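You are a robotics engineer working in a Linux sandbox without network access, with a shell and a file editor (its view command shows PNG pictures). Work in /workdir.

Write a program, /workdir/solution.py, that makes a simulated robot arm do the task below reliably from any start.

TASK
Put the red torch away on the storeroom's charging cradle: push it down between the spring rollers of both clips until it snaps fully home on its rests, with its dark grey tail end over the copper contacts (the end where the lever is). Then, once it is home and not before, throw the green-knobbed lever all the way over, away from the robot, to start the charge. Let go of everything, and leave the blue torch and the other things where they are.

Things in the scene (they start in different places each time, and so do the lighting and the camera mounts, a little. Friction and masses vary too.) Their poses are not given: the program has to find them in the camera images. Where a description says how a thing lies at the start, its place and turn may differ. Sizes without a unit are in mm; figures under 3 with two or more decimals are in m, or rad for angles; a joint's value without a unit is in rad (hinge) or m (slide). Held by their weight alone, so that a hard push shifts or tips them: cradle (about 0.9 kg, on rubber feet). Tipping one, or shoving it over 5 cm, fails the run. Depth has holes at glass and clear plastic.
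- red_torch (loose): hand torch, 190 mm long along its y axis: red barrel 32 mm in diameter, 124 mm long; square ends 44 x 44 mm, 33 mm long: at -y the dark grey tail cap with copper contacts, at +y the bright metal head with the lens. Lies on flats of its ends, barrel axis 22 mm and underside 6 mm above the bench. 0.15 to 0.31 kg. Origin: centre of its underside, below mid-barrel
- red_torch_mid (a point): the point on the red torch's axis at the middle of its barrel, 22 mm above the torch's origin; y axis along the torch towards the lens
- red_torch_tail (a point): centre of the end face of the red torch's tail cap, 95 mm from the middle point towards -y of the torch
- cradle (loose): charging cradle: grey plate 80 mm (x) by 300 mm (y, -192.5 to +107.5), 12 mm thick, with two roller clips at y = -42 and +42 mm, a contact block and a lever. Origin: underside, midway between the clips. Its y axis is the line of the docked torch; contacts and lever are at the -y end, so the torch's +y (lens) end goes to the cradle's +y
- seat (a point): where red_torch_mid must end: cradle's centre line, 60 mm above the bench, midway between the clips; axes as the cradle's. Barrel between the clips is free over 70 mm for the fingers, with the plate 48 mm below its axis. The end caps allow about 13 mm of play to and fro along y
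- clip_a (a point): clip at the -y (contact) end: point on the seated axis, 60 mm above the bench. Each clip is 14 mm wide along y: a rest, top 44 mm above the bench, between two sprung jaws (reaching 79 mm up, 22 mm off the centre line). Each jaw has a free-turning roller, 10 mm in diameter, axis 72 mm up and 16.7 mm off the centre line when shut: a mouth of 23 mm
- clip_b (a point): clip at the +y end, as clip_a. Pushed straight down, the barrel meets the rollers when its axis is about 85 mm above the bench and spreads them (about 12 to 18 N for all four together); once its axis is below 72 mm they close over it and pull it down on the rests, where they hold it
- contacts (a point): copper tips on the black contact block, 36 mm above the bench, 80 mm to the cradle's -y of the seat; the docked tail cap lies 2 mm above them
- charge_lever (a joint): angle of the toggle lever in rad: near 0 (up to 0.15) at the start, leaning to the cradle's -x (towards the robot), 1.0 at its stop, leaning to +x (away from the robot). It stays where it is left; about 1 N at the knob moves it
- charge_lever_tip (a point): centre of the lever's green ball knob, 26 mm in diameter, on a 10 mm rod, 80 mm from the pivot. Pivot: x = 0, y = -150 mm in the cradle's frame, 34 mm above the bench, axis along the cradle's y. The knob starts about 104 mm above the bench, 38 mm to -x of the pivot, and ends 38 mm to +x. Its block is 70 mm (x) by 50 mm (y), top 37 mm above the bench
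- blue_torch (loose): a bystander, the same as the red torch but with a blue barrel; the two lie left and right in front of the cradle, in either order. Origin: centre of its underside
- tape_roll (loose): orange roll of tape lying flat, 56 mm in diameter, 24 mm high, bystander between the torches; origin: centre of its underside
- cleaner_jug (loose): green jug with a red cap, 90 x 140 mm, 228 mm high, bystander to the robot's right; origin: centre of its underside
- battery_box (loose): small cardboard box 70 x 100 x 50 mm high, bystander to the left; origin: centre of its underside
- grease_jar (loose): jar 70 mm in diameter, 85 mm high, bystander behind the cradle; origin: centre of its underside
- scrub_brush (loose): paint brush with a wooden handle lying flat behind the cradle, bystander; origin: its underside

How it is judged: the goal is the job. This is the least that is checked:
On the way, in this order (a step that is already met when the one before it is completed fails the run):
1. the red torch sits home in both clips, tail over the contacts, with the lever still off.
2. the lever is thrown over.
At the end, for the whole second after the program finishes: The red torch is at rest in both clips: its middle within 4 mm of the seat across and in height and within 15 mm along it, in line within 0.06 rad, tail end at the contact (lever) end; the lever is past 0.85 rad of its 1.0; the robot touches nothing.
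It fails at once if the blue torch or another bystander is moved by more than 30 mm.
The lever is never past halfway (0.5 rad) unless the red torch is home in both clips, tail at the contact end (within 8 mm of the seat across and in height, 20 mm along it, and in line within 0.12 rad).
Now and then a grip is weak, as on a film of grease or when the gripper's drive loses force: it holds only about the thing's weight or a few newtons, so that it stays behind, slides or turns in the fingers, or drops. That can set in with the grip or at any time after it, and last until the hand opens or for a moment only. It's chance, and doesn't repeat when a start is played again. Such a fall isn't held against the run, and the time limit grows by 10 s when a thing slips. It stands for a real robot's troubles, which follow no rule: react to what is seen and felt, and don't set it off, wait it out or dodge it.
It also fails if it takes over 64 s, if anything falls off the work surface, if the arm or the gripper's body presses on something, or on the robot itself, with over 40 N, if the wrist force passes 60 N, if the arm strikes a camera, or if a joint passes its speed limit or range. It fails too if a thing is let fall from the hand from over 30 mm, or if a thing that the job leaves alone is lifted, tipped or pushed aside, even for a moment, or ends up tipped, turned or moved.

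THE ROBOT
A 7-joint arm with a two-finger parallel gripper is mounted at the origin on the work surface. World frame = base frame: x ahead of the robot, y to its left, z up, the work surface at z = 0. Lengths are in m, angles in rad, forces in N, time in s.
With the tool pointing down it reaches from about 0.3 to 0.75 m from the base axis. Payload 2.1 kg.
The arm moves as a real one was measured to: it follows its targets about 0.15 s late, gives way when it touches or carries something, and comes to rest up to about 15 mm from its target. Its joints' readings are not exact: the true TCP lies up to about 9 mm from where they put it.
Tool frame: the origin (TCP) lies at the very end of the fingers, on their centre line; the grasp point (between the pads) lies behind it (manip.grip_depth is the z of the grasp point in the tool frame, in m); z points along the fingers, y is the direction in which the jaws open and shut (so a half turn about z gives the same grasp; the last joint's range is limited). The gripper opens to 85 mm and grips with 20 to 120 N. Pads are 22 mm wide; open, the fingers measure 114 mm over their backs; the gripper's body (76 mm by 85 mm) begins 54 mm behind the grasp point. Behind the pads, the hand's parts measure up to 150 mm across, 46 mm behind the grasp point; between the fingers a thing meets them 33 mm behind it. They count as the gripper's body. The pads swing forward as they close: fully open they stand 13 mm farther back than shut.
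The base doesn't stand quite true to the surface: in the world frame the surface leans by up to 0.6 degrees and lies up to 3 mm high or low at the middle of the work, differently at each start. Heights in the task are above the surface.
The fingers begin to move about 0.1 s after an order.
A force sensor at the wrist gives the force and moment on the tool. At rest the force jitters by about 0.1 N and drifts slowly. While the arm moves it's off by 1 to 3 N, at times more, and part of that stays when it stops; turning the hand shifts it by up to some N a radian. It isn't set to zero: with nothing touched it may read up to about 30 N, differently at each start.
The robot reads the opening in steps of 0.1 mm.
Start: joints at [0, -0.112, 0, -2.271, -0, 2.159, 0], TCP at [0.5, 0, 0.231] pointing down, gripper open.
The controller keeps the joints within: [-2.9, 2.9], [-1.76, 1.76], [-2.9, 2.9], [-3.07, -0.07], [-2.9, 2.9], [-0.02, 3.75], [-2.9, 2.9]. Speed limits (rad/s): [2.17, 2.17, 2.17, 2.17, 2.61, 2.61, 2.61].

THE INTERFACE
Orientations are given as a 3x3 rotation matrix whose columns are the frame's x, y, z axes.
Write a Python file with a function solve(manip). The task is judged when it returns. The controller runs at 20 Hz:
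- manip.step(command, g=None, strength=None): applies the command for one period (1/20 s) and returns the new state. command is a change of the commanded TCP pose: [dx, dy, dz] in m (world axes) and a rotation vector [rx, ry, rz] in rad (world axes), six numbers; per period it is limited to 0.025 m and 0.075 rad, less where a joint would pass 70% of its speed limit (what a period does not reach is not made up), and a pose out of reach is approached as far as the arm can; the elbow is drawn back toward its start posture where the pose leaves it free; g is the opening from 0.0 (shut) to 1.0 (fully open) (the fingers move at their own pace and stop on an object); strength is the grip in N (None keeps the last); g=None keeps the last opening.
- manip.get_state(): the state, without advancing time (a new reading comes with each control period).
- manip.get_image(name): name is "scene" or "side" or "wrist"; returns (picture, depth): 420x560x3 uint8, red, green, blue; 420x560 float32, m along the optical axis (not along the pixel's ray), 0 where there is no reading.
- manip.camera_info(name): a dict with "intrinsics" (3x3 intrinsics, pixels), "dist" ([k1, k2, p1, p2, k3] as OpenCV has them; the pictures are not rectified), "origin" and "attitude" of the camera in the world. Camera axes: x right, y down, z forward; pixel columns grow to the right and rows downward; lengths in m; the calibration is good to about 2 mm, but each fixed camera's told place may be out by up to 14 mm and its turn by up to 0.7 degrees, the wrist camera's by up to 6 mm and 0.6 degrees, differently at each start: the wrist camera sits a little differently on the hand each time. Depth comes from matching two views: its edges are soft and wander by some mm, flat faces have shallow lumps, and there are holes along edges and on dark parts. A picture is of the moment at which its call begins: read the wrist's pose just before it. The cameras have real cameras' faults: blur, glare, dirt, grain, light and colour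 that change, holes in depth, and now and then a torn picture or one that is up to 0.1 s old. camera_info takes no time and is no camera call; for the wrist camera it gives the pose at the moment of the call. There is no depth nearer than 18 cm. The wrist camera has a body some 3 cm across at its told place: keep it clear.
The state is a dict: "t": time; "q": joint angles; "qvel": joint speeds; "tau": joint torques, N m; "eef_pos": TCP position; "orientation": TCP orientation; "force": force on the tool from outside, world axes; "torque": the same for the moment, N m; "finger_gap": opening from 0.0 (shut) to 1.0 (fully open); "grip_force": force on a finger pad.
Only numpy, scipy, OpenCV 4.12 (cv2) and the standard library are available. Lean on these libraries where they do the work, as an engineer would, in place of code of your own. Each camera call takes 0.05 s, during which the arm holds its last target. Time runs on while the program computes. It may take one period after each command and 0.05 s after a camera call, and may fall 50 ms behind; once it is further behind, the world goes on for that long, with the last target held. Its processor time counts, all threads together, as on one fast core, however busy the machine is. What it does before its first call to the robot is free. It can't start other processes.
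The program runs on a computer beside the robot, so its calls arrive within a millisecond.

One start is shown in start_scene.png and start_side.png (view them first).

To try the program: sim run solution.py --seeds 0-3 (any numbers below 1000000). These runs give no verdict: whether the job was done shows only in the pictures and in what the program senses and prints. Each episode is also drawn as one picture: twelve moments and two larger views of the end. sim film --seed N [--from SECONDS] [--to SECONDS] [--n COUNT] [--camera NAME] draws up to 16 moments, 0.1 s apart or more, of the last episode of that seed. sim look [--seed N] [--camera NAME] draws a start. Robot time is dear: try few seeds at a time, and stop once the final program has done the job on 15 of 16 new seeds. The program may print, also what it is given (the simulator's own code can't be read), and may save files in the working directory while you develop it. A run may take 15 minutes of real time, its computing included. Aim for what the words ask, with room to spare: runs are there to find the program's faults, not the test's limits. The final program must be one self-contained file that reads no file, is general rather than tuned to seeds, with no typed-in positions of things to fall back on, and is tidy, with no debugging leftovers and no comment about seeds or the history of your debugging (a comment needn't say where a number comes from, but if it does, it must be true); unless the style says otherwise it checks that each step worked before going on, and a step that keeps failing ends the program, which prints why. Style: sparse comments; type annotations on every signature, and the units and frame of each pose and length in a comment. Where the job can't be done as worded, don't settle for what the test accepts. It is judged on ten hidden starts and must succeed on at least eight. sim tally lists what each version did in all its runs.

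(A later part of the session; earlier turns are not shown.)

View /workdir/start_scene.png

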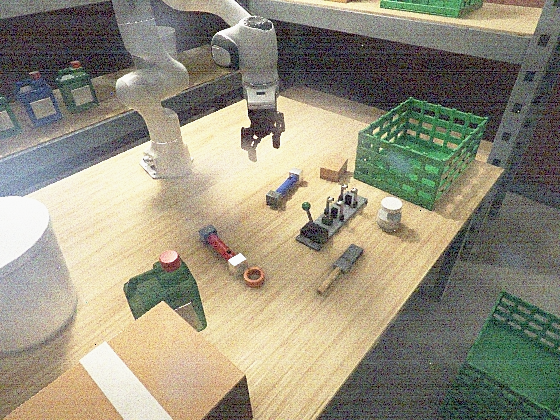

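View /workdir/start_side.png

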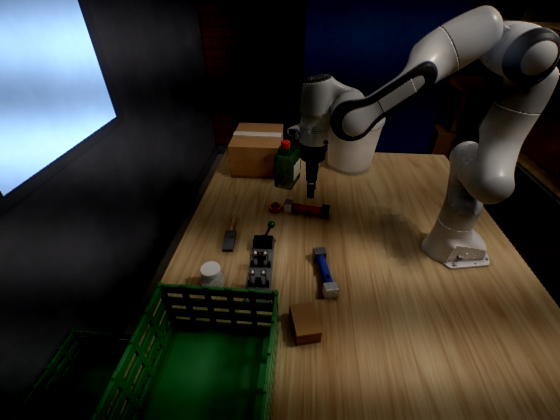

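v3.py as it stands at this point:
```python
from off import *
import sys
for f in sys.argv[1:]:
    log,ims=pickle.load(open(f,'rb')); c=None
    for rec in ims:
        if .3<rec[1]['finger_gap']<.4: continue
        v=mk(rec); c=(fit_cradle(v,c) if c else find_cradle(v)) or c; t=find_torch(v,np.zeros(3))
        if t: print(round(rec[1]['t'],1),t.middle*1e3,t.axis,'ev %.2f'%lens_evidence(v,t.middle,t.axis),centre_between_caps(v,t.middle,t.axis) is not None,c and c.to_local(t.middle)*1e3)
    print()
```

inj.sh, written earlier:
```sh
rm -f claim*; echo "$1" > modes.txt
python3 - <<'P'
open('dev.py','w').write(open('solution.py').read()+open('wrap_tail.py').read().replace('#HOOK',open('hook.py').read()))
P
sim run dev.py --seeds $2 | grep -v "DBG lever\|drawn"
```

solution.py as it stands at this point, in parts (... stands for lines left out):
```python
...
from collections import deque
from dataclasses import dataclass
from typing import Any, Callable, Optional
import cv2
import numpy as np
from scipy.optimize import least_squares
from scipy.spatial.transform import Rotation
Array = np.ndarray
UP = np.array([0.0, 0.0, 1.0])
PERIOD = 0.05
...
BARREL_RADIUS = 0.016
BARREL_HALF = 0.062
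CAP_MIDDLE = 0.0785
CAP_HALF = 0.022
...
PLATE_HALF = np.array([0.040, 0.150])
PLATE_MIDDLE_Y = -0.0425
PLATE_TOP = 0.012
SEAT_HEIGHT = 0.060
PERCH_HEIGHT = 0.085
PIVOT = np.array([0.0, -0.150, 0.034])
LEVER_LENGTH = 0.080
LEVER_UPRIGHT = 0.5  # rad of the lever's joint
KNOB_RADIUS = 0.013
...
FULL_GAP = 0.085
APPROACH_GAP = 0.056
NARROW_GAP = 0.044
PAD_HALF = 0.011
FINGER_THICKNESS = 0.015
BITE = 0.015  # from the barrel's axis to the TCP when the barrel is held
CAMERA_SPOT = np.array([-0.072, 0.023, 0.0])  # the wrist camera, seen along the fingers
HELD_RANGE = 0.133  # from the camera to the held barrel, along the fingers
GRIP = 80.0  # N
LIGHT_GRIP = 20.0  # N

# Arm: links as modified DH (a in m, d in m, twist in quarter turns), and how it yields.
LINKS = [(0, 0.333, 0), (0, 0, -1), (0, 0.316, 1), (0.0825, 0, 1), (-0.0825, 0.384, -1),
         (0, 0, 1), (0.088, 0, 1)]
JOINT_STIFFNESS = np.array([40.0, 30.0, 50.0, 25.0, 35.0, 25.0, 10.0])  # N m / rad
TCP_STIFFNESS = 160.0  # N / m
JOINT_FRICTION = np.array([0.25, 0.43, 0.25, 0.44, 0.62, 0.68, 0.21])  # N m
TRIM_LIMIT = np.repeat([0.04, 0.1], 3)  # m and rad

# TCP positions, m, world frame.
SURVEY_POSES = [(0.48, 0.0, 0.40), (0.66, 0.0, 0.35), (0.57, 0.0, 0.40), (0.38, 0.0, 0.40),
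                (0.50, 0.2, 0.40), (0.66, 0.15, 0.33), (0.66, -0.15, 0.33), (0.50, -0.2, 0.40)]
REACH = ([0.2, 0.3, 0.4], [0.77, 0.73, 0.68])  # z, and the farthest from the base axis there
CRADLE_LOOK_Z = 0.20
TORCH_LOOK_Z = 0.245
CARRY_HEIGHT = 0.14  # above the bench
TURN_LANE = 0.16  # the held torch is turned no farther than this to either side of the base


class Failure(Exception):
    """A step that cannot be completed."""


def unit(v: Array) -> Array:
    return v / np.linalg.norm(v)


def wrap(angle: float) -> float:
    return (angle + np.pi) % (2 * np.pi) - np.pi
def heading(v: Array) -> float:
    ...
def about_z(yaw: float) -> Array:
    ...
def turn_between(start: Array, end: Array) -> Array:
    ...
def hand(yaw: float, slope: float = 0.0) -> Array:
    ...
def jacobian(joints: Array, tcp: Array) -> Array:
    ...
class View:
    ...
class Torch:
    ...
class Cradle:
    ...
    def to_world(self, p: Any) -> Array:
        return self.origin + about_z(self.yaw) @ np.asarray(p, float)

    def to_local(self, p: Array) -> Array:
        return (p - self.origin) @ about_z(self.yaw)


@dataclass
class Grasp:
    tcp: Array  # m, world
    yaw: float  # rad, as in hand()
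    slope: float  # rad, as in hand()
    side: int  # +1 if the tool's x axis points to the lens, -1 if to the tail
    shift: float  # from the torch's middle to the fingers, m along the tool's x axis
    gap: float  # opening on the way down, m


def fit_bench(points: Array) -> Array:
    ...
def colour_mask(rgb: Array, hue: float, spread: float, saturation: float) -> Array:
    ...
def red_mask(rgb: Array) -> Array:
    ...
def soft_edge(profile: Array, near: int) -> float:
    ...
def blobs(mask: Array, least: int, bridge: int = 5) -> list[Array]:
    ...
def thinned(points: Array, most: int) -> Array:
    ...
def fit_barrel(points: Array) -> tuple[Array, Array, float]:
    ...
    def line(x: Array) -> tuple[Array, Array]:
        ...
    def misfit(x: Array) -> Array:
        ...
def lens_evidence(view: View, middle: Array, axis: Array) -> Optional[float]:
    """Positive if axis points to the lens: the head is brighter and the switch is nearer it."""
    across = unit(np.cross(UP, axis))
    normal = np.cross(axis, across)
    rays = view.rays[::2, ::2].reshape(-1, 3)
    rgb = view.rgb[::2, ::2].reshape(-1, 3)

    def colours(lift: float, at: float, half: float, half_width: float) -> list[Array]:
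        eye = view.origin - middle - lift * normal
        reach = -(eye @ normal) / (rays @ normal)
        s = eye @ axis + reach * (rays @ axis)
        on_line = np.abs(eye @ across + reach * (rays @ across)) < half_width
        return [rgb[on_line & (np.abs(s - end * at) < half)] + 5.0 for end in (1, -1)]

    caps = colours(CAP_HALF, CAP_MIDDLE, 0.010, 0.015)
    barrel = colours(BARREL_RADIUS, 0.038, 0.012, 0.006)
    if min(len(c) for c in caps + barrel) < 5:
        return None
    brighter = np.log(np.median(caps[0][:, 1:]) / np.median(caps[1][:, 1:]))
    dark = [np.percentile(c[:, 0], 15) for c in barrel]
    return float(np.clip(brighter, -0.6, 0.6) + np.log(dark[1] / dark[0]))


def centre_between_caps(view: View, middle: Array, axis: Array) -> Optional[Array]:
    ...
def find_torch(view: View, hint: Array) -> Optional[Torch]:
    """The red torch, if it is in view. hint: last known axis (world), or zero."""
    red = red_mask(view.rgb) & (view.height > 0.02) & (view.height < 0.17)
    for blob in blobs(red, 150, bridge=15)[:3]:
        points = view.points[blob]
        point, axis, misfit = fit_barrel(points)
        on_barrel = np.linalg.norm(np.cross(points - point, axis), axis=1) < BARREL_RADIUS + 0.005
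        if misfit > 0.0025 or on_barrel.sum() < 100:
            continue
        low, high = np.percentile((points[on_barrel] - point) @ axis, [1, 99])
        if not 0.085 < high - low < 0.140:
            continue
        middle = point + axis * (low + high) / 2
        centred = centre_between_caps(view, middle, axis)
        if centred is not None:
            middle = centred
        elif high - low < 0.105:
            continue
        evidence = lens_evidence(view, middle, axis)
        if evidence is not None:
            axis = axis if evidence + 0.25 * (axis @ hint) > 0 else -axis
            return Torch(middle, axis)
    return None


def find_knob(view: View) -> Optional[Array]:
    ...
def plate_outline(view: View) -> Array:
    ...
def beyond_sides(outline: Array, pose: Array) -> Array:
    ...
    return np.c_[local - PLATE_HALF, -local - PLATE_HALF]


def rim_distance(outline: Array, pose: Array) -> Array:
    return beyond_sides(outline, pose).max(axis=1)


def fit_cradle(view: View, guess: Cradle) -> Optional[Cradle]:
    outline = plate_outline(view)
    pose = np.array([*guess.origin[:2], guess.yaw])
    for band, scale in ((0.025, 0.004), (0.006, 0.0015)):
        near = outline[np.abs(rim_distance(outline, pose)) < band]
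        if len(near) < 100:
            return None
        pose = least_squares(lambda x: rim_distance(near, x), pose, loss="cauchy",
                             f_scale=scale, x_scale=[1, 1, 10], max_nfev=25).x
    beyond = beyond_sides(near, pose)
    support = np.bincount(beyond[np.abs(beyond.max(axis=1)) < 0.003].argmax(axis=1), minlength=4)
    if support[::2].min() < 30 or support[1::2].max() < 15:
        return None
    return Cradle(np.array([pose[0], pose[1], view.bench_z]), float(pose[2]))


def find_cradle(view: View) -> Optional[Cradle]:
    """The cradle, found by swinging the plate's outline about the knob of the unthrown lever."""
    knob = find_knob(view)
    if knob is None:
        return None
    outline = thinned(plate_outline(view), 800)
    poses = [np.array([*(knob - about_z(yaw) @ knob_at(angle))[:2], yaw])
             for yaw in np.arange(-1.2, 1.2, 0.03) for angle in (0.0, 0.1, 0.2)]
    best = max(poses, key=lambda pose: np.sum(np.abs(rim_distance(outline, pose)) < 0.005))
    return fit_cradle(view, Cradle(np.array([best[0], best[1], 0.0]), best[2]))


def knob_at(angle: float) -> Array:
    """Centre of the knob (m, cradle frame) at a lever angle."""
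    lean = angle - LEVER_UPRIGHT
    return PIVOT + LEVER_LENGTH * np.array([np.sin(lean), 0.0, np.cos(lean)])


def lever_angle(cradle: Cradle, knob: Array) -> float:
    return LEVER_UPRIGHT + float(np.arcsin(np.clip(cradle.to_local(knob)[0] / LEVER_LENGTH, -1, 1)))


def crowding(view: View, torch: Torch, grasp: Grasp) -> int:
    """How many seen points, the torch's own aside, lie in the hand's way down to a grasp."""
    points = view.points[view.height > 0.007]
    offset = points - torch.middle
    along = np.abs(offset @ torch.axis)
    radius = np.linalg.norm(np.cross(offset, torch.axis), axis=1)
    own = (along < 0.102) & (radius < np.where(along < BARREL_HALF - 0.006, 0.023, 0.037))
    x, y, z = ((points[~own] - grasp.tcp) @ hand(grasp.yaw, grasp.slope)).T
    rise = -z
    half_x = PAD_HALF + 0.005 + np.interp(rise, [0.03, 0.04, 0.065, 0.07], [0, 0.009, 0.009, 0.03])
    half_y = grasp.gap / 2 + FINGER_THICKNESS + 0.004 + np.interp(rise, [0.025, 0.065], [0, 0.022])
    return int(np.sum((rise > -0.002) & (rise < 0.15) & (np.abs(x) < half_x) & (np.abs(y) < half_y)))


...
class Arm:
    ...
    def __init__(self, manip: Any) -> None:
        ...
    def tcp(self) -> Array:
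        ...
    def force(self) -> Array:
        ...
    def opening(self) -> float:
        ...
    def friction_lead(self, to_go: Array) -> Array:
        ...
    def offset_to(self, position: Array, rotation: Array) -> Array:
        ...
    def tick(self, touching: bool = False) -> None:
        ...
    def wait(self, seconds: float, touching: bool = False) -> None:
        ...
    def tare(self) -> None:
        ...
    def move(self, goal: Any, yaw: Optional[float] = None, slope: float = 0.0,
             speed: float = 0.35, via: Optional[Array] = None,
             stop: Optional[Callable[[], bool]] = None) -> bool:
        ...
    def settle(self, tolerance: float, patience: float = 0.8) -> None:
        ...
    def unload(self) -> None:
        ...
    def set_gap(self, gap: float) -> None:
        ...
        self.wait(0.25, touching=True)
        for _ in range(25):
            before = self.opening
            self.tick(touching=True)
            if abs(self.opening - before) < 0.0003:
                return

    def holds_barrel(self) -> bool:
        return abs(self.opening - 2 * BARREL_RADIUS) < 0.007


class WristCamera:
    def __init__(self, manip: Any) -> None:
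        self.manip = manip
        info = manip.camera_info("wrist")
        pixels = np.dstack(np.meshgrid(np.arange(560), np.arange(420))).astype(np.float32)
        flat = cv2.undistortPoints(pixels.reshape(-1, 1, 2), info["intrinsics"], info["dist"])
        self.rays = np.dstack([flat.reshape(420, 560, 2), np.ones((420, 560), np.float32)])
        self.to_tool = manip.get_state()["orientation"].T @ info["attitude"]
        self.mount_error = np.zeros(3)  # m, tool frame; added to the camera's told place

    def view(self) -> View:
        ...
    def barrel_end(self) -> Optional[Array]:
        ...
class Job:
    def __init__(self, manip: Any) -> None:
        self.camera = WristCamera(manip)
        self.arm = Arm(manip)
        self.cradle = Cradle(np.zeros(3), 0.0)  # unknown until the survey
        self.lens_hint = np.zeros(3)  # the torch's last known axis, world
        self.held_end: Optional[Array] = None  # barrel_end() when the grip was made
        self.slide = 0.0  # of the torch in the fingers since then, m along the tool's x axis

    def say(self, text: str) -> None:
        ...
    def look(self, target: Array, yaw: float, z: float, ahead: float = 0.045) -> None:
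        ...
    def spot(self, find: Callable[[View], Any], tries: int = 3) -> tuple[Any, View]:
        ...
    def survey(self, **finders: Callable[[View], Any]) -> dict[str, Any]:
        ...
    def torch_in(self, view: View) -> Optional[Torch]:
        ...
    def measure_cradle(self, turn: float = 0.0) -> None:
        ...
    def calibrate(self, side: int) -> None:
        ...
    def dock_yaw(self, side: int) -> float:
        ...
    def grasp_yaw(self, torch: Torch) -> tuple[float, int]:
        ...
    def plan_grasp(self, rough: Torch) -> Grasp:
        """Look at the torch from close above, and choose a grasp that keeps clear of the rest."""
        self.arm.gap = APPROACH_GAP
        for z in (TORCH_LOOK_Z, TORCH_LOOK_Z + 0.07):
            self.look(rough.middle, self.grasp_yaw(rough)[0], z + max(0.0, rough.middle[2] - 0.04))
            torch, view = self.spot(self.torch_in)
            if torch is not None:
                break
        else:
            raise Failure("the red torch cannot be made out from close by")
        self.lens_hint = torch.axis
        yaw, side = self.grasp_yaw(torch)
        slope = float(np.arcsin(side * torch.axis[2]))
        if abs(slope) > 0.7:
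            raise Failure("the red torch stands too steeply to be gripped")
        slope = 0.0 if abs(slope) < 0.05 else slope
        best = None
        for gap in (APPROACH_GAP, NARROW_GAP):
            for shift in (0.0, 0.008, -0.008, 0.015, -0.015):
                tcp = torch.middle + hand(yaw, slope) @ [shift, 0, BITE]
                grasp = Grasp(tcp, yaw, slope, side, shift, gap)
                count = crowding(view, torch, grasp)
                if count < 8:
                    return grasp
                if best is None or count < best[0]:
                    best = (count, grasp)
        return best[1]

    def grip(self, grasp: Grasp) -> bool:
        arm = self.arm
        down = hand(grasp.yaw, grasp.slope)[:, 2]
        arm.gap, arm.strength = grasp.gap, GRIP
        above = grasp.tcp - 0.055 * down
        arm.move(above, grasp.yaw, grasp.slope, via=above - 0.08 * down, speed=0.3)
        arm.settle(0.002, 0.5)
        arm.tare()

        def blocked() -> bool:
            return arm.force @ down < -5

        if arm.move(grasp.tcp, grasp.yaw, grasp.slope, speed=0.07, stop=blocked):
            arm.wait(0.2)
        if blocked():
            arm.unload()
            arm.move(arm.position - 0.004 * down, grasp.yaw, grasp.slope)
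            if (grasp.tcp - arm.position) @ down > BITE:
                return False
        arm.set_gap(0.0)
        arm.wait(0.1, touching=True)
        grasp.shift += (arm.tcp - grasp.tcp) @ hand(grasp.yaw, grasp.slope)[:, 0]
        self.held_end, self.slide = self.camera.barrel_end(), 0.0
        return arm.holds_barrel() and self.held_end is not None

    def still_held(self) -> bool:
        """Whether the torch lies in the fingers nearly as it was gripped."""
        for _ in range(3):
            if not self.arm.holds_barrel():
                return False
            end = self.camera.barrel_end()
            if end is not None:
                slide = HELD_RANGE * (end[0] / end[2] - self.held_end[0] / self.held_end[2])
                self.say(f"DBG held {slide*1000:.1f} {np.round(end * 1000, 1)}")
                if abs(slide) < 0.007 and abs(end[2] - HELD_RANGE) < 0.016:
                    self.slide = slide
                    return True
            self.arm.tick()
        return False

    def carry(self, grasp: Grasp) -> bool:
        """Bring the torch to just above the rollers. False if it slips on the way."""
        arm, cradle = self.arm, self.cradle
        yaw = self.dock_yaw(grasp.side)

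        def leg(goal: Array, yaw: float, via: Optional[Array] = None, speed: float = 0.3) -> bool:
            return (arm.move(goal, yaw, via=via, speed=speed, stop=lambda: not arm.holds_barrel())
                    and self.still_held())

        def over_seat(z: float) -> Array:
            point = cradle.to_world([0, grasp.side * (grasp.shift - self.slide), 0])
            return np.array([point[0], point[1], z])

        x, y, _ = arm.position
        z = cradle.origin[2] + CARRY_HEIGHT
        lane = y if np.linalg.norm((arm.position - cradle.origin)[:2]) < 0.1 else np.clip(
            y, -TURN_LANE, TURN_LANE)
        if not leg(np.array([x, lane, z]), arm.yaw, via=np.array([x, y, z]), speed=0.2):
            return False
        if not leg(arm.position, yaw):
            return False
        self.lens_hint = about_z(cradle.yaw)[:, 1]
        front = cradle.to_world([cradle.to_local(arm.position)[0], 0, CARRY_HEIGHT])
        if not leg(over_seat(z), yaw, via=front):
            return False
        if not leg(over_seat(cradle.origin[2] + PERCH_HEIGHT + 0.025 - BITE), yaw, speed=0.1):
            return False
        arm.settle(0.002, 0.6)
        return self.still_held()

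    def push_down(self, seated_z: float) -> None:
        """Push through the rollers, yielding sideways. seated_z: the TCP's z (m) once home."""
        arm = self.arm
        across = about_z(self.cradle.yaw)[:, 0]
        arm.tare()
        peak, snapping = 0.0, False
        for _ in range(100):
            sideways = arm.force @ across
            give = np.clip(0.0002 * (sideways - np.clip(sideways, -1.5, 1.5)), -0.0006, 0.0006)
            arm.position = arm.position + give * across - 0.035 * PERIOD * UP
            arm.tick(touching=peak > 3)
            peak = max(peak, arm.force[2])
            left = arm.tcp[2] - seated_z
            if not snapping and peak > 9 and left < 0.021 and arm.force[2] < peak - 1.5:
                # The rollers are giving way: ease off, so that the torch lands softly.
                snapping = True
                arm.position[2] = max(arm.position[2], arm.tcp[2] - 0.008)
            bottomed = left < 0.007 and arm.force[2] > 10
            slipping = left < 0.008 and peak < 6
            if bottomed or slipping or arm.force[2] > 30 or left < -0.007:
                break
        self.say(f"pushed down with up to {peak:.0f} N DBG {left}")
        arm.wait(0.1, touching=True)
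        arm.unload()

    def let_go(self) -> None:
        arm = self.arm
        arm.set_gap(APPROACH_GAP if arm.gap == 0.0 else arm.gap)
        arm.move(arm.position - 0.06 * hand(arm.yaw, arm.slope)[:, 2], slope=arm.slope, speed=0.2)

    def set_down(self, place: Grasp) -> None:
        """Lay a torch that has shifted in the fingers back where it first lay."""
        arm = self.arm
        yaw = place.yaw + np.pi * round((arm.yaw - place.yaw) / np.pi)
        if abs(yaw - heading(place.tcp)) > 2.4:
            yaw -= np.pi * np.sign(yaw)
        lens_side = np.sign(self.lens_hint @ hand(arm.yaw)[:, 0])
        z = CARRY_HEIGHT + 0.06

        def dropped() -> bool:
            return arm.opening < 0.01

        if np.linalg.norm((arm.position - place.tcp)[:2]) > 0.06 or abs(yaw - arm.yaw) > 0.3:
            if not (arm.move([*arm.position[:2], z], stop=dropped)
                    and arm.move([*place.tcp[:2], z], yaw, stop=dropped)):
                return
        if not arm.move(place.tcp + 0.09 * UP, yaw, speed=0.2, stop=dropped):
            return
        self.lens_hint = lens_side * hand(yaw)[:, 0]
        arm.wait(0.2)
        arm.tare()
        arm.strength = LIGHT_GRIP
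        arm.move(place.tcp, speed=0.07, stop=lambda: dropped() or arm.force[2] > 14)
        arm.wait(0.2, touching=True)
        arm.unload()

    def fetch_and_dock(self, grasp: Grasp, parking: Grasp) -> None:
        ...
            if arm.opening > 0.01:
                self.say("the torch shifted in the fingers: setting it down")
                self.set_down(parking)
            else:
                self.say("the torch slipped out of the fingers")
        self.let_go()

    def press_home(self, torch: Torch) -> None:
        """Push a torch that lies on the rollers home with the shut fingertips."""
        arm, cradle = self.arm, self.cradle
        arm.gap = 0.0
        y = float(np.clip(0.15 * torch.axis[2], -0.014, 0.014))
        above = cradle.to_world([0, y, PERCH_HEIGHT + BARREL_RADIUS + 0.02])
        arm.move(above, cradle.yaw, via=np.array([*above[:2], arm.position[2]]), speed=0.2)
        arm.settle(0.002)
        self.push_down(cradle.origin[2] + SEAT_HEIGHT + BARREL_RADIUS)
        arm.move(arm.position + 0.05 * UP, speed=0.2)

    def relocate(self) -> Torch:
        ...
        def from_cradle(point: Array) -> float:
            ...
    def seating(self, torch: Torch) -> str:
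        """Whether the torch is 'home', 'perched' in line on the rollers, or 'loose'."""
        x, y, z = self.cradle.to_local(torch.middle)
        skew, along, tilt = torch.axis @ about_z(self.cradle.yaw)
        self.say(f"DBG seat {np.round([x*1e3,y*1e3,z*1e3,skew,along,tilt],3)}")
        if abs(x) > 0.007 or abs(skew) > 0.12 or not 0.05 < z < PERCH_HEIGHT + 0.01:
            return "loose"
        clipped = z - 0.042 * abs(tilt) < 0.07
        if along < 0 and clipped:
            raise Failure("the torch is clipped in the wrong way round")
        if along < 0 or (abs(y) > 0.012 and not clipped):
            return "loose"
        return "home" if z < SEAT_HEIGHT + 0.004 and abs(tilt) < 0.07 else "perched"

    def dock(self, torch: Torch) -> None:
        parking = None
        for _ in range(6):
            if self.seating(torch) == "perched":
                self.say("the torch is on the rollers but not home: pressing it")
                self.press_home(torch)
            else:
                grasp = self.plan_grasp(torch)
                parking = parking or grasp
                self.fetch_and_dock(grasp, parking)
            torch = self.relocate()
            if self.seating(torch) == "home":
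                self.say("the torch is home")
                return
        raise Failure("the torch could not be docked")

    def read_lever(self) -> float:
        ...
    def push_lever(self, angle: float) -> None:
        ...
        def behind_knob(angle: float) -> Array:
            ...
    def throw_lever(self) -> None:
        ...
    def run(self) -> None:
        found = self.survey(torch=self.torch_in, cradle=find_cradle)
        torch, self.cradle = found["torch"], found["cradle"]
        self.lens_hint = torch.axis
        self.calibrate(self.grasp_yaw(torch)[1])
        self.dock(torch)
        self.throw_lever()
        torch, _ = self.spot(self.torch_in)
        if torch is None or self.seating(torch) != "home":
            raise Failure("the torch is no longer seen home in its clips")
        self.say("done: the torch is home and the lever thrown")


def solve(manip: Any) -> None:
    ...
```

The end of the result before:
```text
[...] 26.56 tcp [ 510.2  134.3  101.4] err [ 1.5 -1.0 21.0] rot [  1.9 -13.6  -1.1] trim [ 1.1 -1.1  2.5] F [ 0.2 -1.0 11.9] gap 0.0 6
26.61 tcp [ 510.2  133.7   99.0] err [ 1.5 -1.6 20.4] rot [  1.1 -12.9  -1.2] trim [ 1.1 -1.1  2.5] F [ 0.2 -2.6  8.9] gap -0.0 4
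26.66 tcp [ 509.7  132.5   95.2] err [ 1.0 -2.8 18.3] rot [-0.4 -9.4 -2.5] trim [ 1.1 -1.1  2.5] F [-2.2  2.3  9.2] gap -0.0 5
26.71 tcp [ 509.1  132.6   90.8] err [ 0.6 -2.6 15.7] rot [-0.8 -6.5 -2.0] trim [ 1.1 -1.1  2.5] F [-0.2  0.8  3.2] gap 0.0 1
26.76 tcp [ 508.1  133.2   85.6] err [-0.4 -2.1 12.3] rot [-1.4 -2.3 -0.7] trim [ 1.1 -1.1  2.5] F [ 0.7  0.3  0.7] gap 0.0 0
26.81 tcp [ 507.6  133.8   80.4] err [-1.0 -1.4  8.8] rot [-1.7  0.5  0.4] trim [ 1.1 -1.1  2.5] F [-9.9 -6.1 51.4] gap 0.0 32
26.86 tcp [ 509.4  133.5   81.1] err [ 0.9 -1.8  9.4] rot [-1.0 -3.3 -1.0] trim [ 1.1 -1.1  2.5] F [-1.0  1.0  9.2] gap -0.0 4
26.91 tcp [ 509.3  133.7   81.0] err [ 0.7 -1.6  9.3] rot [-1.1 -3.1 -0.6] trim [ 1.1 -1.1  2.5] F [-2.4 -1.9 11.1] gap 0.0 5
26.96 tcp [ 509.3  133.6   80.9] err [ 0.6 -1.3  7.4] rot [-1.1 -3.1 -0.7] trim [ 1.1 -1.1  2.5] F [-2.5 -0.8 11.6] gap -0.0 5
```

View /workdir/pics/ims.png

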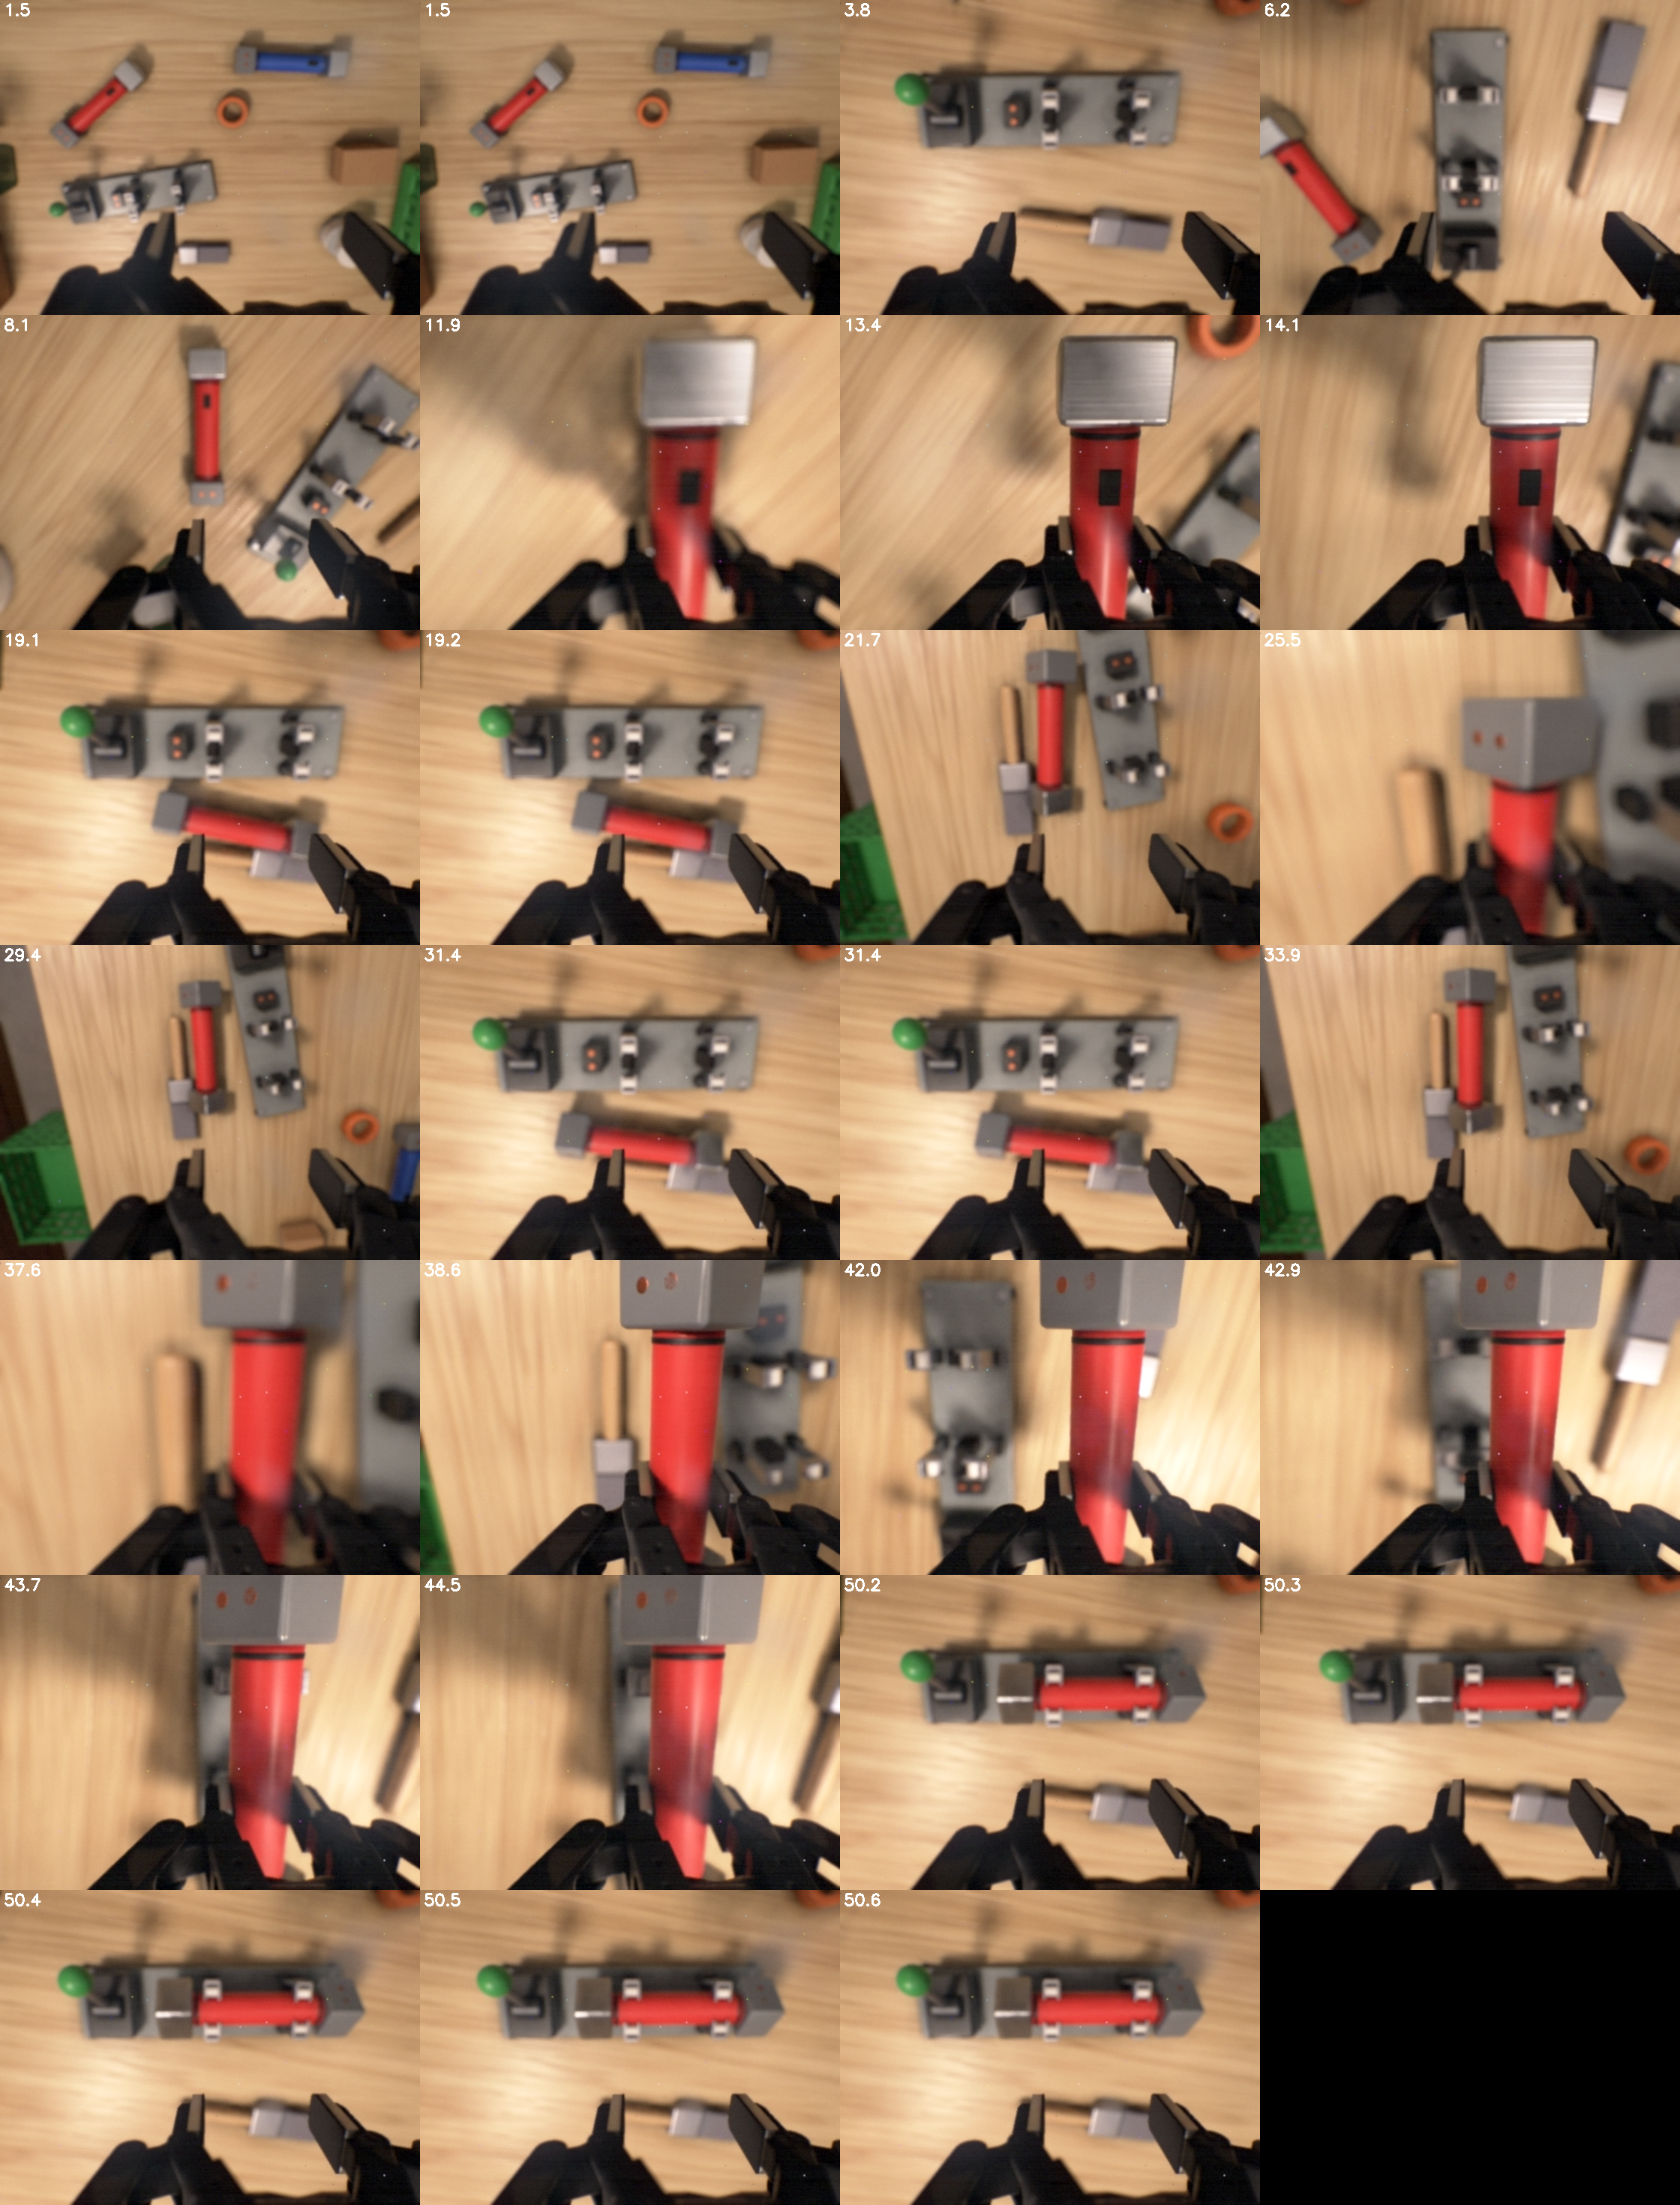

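```bash
cd /workdir; python3 - <<'E'
s=open('solution.py').read()
def rep(a,b):
    global s
    assert a in s,a
    s=s.replace(a,b)
def between(a,b,new):
    global s
    i=s.index(a); j=s.index(b,i); s=s[:i]+new+s[j:]
rep("[0.25, 0.43, 0.25, 0.44,","[0.12, 0.43, 0.12, 0.44,")
rep("np.clip(brighter, -0.6, 0.6)","np.clip(brighter, -0.3, 0.3)")
rep("evidence + 0.25 * (axis @ hint)","evidence + 0.6 * (axis @ hint)")
rep("hint: last known axis (world), or zero.","hint: its axis when last held, or zero.")
rep("  # the torch's last known axis, world","  # the torch's axis when last held, world")
rep("        self.lens_hint = torch.axis\n        yaw, side","        yaw, side")
rep("        self.lens_hint = torch.axis\n","")
rep("        self.lens_hint = about_z(cradle.yaw)[:, 1]\n","")
rep('''class Grasp:
''','''class Grasp:
    torch: Torch
    flat: bool  # whether the torch lies squarely on the bench
''')
rep("Grasp(tcp, yaw,","Grasp(torch, flat, tcp, yaw,")
rep("        best = None\n","        flat = slope == 0.0 and torch.middle[2] - view.bench_z < CAP_HALF + 0.004\n        best = None\n")
rep("crowding(view, torch, grasp)","crowding(view, grasp)")
rep("def crowding(view: View, torch: Torch, grasp: Grasp)","def crowding(view: View, grasp: Grasp)")
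rep("    points = view.points[view.height > 0.007]\n","    torch, points = grasp.torch, view.points[view.height > 0.007]\n")
between("def fit_cradle","def find_cradle",'''def fit_cradle(view: View, guess: Cradle) -> Optional[Cradle]:
    """Fit the plate's rim. The knob, if in view, helps along y, where a torch hides the rim."""
    outline, knob = plate_outline(view), find_knob(view)
    pose = np.array([*guess.origin[:2], guess.yaw])
    if knob is not None and np.linalg.norm(guess.to_local(knob)[:2] - PIVOT[:2]) > 0.06:
        knob = None

    def misfit(x: Array) -> Array:
        if knob is None:
            return rim_distance(near, x)
        off = (knob[:2] - x[:2]) @ [-np.sin(x[2]), np.cos(x[2])] - PIVOT[1]
        return np.r_[rim_distance(near, x), np.full(80, off)]

    for band, scale in ((0.025, 0.004), (0.006, 0.0015)):
        near = outline[np.abs(rim_distance(outline, pose)) < band]
        if len(near) < 100:
            return None
        pose = least_squares(misfit, pose, loss="cauchy", f_scale=scale, x_scale=[1, 1, 10],
                             max_nfev=25).x
    beyond = beyond_sides(near, pose)
    support = np.bincount(beyond[np.abs(beyond.max(axis=1)) < 0.003].argmax(axis=1), minlength=4)
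    if support[::2].min() < 30 or (knob is None and support[1::2].max() < 15):
        return None
    return Cradle(np.array([pose[0], pose[1], view.bench_z]), float(pose[2]))


''')
rep('''    def holds_barrel(self) -> bool:
        return abs(self.opening - 2 * BARREL_RADIUS) < 0.007
''','''    def holds_barrel(self) -> bool:
        return abs(self.opening - 2 * BARREL_RADIUS) < 0.007

    def grips_firmly(self) -> bool:
        return self.holds_barrel() and self.state["grip_force"] > 0.55 * self.strength

    def is_empty(self) -> bool:
        return self.opening < 0.01
''')
rep('''                slide = HELD_RANGE''','''                self.slide = HELD_RANGE''')
rep("{slide*1000","{self.slide*1000")
rep('''                if abs(slide) < 0.007 and abs(end[2] - HELD_RANGE) < 0.016:
                    self.slide = slide
''','''                if abs(self.slide) < 0.007 and abs(end[2] - HELD_RANGE) < 0.016:
''')
between("        def leg(","        def over_seat",'''        def leg(goal: Array, yaw: float, sound: Callable[[], bool], speed: float,
                via: Optional[Array] = None) -> bool:
            return (arm.move(goal, yaw, speed=speed, via=via, stop=lambda: not sound())
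                    and self.still_held())

''')
between("        x, y, _ = arm.position\n        z = cradle","        arm.settle(0.002, 0.6)",'''        x, y, _ = arm.position
        z = cradle.origin[2] + CARRY_HEIGHT
        lifted = np.array([x, np.clip(y, -TURN_LANE, TURN_LANE), z])
        front = cradle.to_world([cradle.to_local(lifted)[0], 0, CARRY_HEIGHT])
        low = cradle.origin[2] + PERCH_HEIGHT + 0.025 - BITE
        # Once under way to the cradle, a weak grip is best ended by laying the torch on the rollers.
        if not (leg(lifted, arm.yaw, arm.grips_firmly, 0.2, via=np.array([x, y, z]))
                and leg(lifted, yaw, arm.grips_firmly, 0.2)
                and leg(over_seat(z), yaw, arm.holds_barrel, 0.3, via=front)
                and leg(over_seat(low), yaw, arm.holds_barrel, 0.1)):
            return False
''')
between("        peak, snapping = 0.0","        arm.wait(0.1, touching=True)\n        arm.unload()",'''        peak, met_z, eased = 0.0, arm.tcp[2], False
        for _ in range(100):
            sideways = arm.force @ across
            give = np.clip(0.0002 * (sideways - np.clip(sideways, -1.5, 1.5)), -0.0006, 0.0006)
            arm.position = arm.position + give * across - 0.035 * PERIOD * UP
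            arm.tick(touching=peak > 3)
            z, push = arm.tcp[2], arm.force[2]
            met_z = z if peak < 6 else met_z
            peak = max(peak, push)
            if not eased and met_z - z > 0.0025 and push < peak - 1.5:
                # The rollers are giving way: ease off, so that the torch lands softly.
                eased = True
                arm.position[2] = max(arm.position[2], z - 0.008)
            bottomed = met_z - z > 0.018 and push > 10
            slipping = z < seated_z + 0.008 and peak < 6
            if bottomed or slipping or push > 28 or z < seated_z - 0.009:
                break
        self.say(f"DBG pushed {peak:.0f} N {z - seated_z} {met_z - z}")
''')
between("    def set_down","    def press_home",'''    def set_down(self, grasp: Grasp, place: Torch) -> None:
        """Lay the held torch on the bench at place, either way round."""
        arm = self.arm
        yaw = heading(place.axis)
        yaw += np.pi * round((arm.yaw - yaw) / np.pi)
        if abs(yaw - heading(place.middle)) > 2.3:
            yaw -= np.pi * np.sign(yaw)
        goal = place.middle + hand(yaw) @ [grasp.shift - self.slide, 0, BITE]
        high = self.cradle.origin[2] + CARRY_HEIGHT + 0.05
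        if np.linalg.norm((arm.position - goal)[:2]) > 0.03 or abs(yaw - arm.yaw) > 0.3:
            if not (arm.move([*arm.position[:2], high], speed=0.25, stop=arm.is_empty)
                    and arm.move([*goal[:2], high], yaw, speed=0.3, stop=arm.is_empty)):
                return
        above = [*goal[:2], min(goal[2] + 0.09, arm.position[2])]
        if arm.move(above, yaw, speed=0.2, stop=arm.is_empty):
            arm.wait(0.2)
            arm.tare()
            arm.strength = LIGHT_GRIP
            self.lower(goal, 0.0)

    def lower(self, goal: Array, slope: float) -> None:
        """Lower the held torch until it is borne, or the TCP is at goal (m, world)."""
        arm = self.arm
        arm.move(goal, slope=slope, speed=0.07, stop=lambda: arm.is_empty() or arm.force[2] > 14)
        arm.wait(0.2, touching=True)
        arm.unload()

    def fetch_and_dock(self, grasp: Grasp, parking: Torch) -> None:
        """One grip on the torch, from closing to letting go. parking: a clear place for it."""
        arm = self.arm
        if not self.grip(grasp):
            self.say("the grasp missed")
        elif not grasp.flat and arm.state["t"] < RELAY_BEFORE:
            self.say("the torch lies askew on something: laying it flat first")
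            self.set_down(grasp, parking)
        elif self.carry(grasp):
            self.push_down(self.cradle.origin[2] + SEAT_HEIGHT - BITE)
        elif np.linalg.norm(arm.tcp - grasp.tcp) < 0.03:
            self.say("the grip gave way at the lift")
            self.lower(grasp.tcp, grasp.slope)
        else:
            arm.wait(0.3)
            if arm.is_empty():
                self.say("the torch dropped out of the fingers")
            else:
                self.say("the torch is slipping in the fingers: setting it down")
                self.set_down(grasp, parking)
        self.lens_hint = grasp.side * hand(arm.yaw)[:, 0]
        self.let_go()

''')
rep("abs(tilt) < 0.07 else","abs(tilt) < 0.045 else")
rep("z < SEAT_HEIGHT + 0.004","z < SEAT_HEIGHT + 0.003")
between("        parking = None\n","        raise Failure(\"the torch could not","""        parking, seating = None, "loose"
        for _ in range(6):
            if seating == "perched":
                self.say("the torch is on the rollers but not home: pressing it")
                self.press_home(torch)
            else:
                grasp = self.plan_grasp(torch)
                parking = parking or grasp.torch
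                self.fetch_and_dock(grasp, parking)
            torch = self.relocate()
            seating = self.seating(torch)
            if seating == "home":
                self.say("the torch is home")
                return
""")
rep("\n\n\nclass Failure","\n\nRELAY_BEFORE = 40.0  # s; later there is no time to lay a fallen torch flat before docking it\n\n\nclass Failure")
open('solution.py','w').write(s)
E
python3 v3.py data/r1799220519388.pkl | tail -4; mv data/r*.pkl old/; bash inj.sh "near over jolt low" 18-21
```

```text
50.4 [ 623.4717 -114.3436   66.6933] [-0.161   0.9865 -0.0304] ev 0.33 True [-0.4674  0.8449 61.6842]
50.5 [ 623.404  -114.5843   66.7111] [-0.1619  0.9863 -0.0301] ev 0.34 True [-0.3815  0.6996 61.6743]
50.6 [ 623.2998 -114.5701   66.6287] [-0.1609  0.9865 -0.0312] ev 0.31 True [-0.3446  0.5879 61.6237]

seed 18: ran (74.21 s, 0.51 s of it while the program computed)
  peaks (forces smoothed over 0.04 s; joint_speed as a share of its limit): {'wrist_N': 14.48, 'joint_speed': 0.51}
  printed:
    MODE near
      5.8 s  cradle found; wrist camera out by [-4.   0.7] mm
     16.3 s  DBG held 1.0 [ 18.  -25.1 134.5]
     19.9 s  DBG held 1.4 [ 18.3 -25.  134.4]
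    FAULT at 21.4
     21.9 s  the torch is slipping in the fingers: setting it down
     25.4 s  DBG seat [-84.721  -0.125  21.93    0.07    0.998  -0.   ]
     31.8 s  the grip gave way at the lift
     37.1 s  DBG seat [-81.186  -6.508  22.007   0.062   0.998   0.002]
     43.2 s  the grip gave way at the lift
     48.6 s  DBG seat [-83.123  -6.493  22.072   0.072   0.997   0.001]
     55.7 s  DBG held -2.9 [ 22.3 -24.9 132.9]
     56.0 s  DBG held -2.5 [ 22.7 -25.  133.1]
     56.9 s  DBG held -2.2 [ 23.1 -25.2 133.3]
     57.6 s  DBG held -2.5 [ 22.5 -24.6 131.5]
     58.5 s  DBG held -2.9 [ 22.4 -25.1 133.1]
     60.9 s  DBG pushed 18 N 0.002314166277886512 0.02464028133860592
    data/r1799221123223.pkl
     64.6 s  DBG seat [-0.253  2.123 60.401  0.007  1.    -0.   ]
     64.6 s  the torch is home
     72.7 s  the lever is at 1.00 rad
     72.7 s  DBG seat [ 0.021  2.293 60.419  0.01   1.     0.003]
     72.7 s  done: the torch is home and the lever thrown
    data/r1799221146646.pkl
seed 19: ran (35.13 s, 0.82 s of it while the program computed)
  peaks (forces smoothed over 0.04 s; joint_speed as a share of its limit): {'wrist_N': 13.99, 'joint_speed': 0.55}
  printed:
    MODE over
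      6.2 s  cradle found; wrist camera out by [-2.6 -3. ] mm
     13.5 s  DBG held 0.3 [ 12.3 -20.6 134.3]
     13.9 s  DBG held 0.7 [ 12.7 -20.8 134.5]
     15.4 s  DBG held 0.7 [ 13.1 -21.8 138.7]
    FAULT at 15.5083
     16.0 s  the torch is slipping in the fingers: setting it down
     19.5 s  DBG seat [-0.19   1.347 85.062 -0.003  1.     0.002]
     19.5 s  the torch is on the rollers but not home: pressing it
     23.4 s  DBG pushed 14 N 0.00040464294281901403 0.024499175401852064
     25.8 s  DBG seat [ 0.073  0.22  60.357  0.001  1.     0.002]
     25.8 s  the torch is home
     33.6 s  the lever is at 1.00 rad
     33.6 s  DBG seat [-0.034  0.845 60.328 -0.002  1.     0.001]
     33.6 s  done: the torch is home and the lever thrown
    data/r1799221039915.pkl
seed 20: ran (49.93 s, 0.53 s of it while the program computed)
  peaks (forces smoothed over 0.04 s; joint_speed as a share of its limit): {'wrist_N': 13.38, 'joint_speed': 0.51}
  printed:
    MODE jolt
      7.8 s  cradle found; wrist camera out by [-1.   0.3] mm
     15.9 s  DBG held 0.3 [ 16.4 -24.2 133.5]
    FAULT at 16.2917
     16.7 s  the torch is slipping in the fingers: setting it down
     22.8 s  DBG seat [-213.487  158.065   18.499   -0.843   -0.538    0.   ]
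     28.8 s  DBG held 0.7 [ 16.7 -24.2 132.9]
     31.3 s  DBG held 1.4 [ 17.7 -24.7 135.3]
     33.2 s  DBG held 1.0 [ 17.1 -24.  133.2]
     34.0 s  DBG held 0.7 [ 16.7 -23.3 132.5]
     34.4 s  DBG held 0.7 [ 16.7 -24.1 132.6]
     36.8 s  DBG pushed 16 N 0.0012707015514295886 0.024840245497338216
     40.4 s  DBG seat [-0.208 -3.044 60.169  0.009  1.     0.001]
     40.4 s  the torch is home
     48.4 s  the lever is at 0.99 rad
     48.4 s  DBG seat [-0.366 -3.408 60.083  0.007  1.     0.004]
     48.4 s  done: the torch is home and the lever thrown
    data/r1799221069159.pkl
seed 21: ran (40.57 s, 0.77 s of it while the program computed)
  peaks (forces smoothed over 0.04 s; joint_speed as a share of its limit): {'wrist_N': 14.04, 'joint_speed': 0.5}
  printed:
    MODE low
      7.0 s  cradle found; wrist camera out by [1.9 0.1] mm
     15.3 s  DBG held 1.0 [ 10.7 -23.9 134.8]
     17.6 s  DBG held 0.7 [ 10.3 -24.2 134.9]
     19.5 s  DBG held 0.7 [ 10.3 -24.  135. ]
    FAULT at 20.1833
     20.2 s  DBG held 0.3 [ 10.7 -24.8 145. ]
     21.4 s  the torch dropped out of the fingers
     24.9 s  DBG seat [-0.292 -2.978 84.731  0.006  1.     0.004]
     24.9 s  the torch is on the rollers but not home: pressing it
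     28.8 s  DBG pushed 22 N -0.0028578417919787324 0.02467546145450937
     31.2 s  DBG seat [-0.033 -3.805 60.04  -0.001  1.     0.002]
     31.2 s  the torch is home
     39.1 s  the lever is at 0.98 rad
     39.1 s  DBG seat [-0.085 -3.809 60.05   0.006  1.     0.004]
     39.1 s  done: the torch is home and the lever thrown
    data/r1799221042737.pkl
4 run
```

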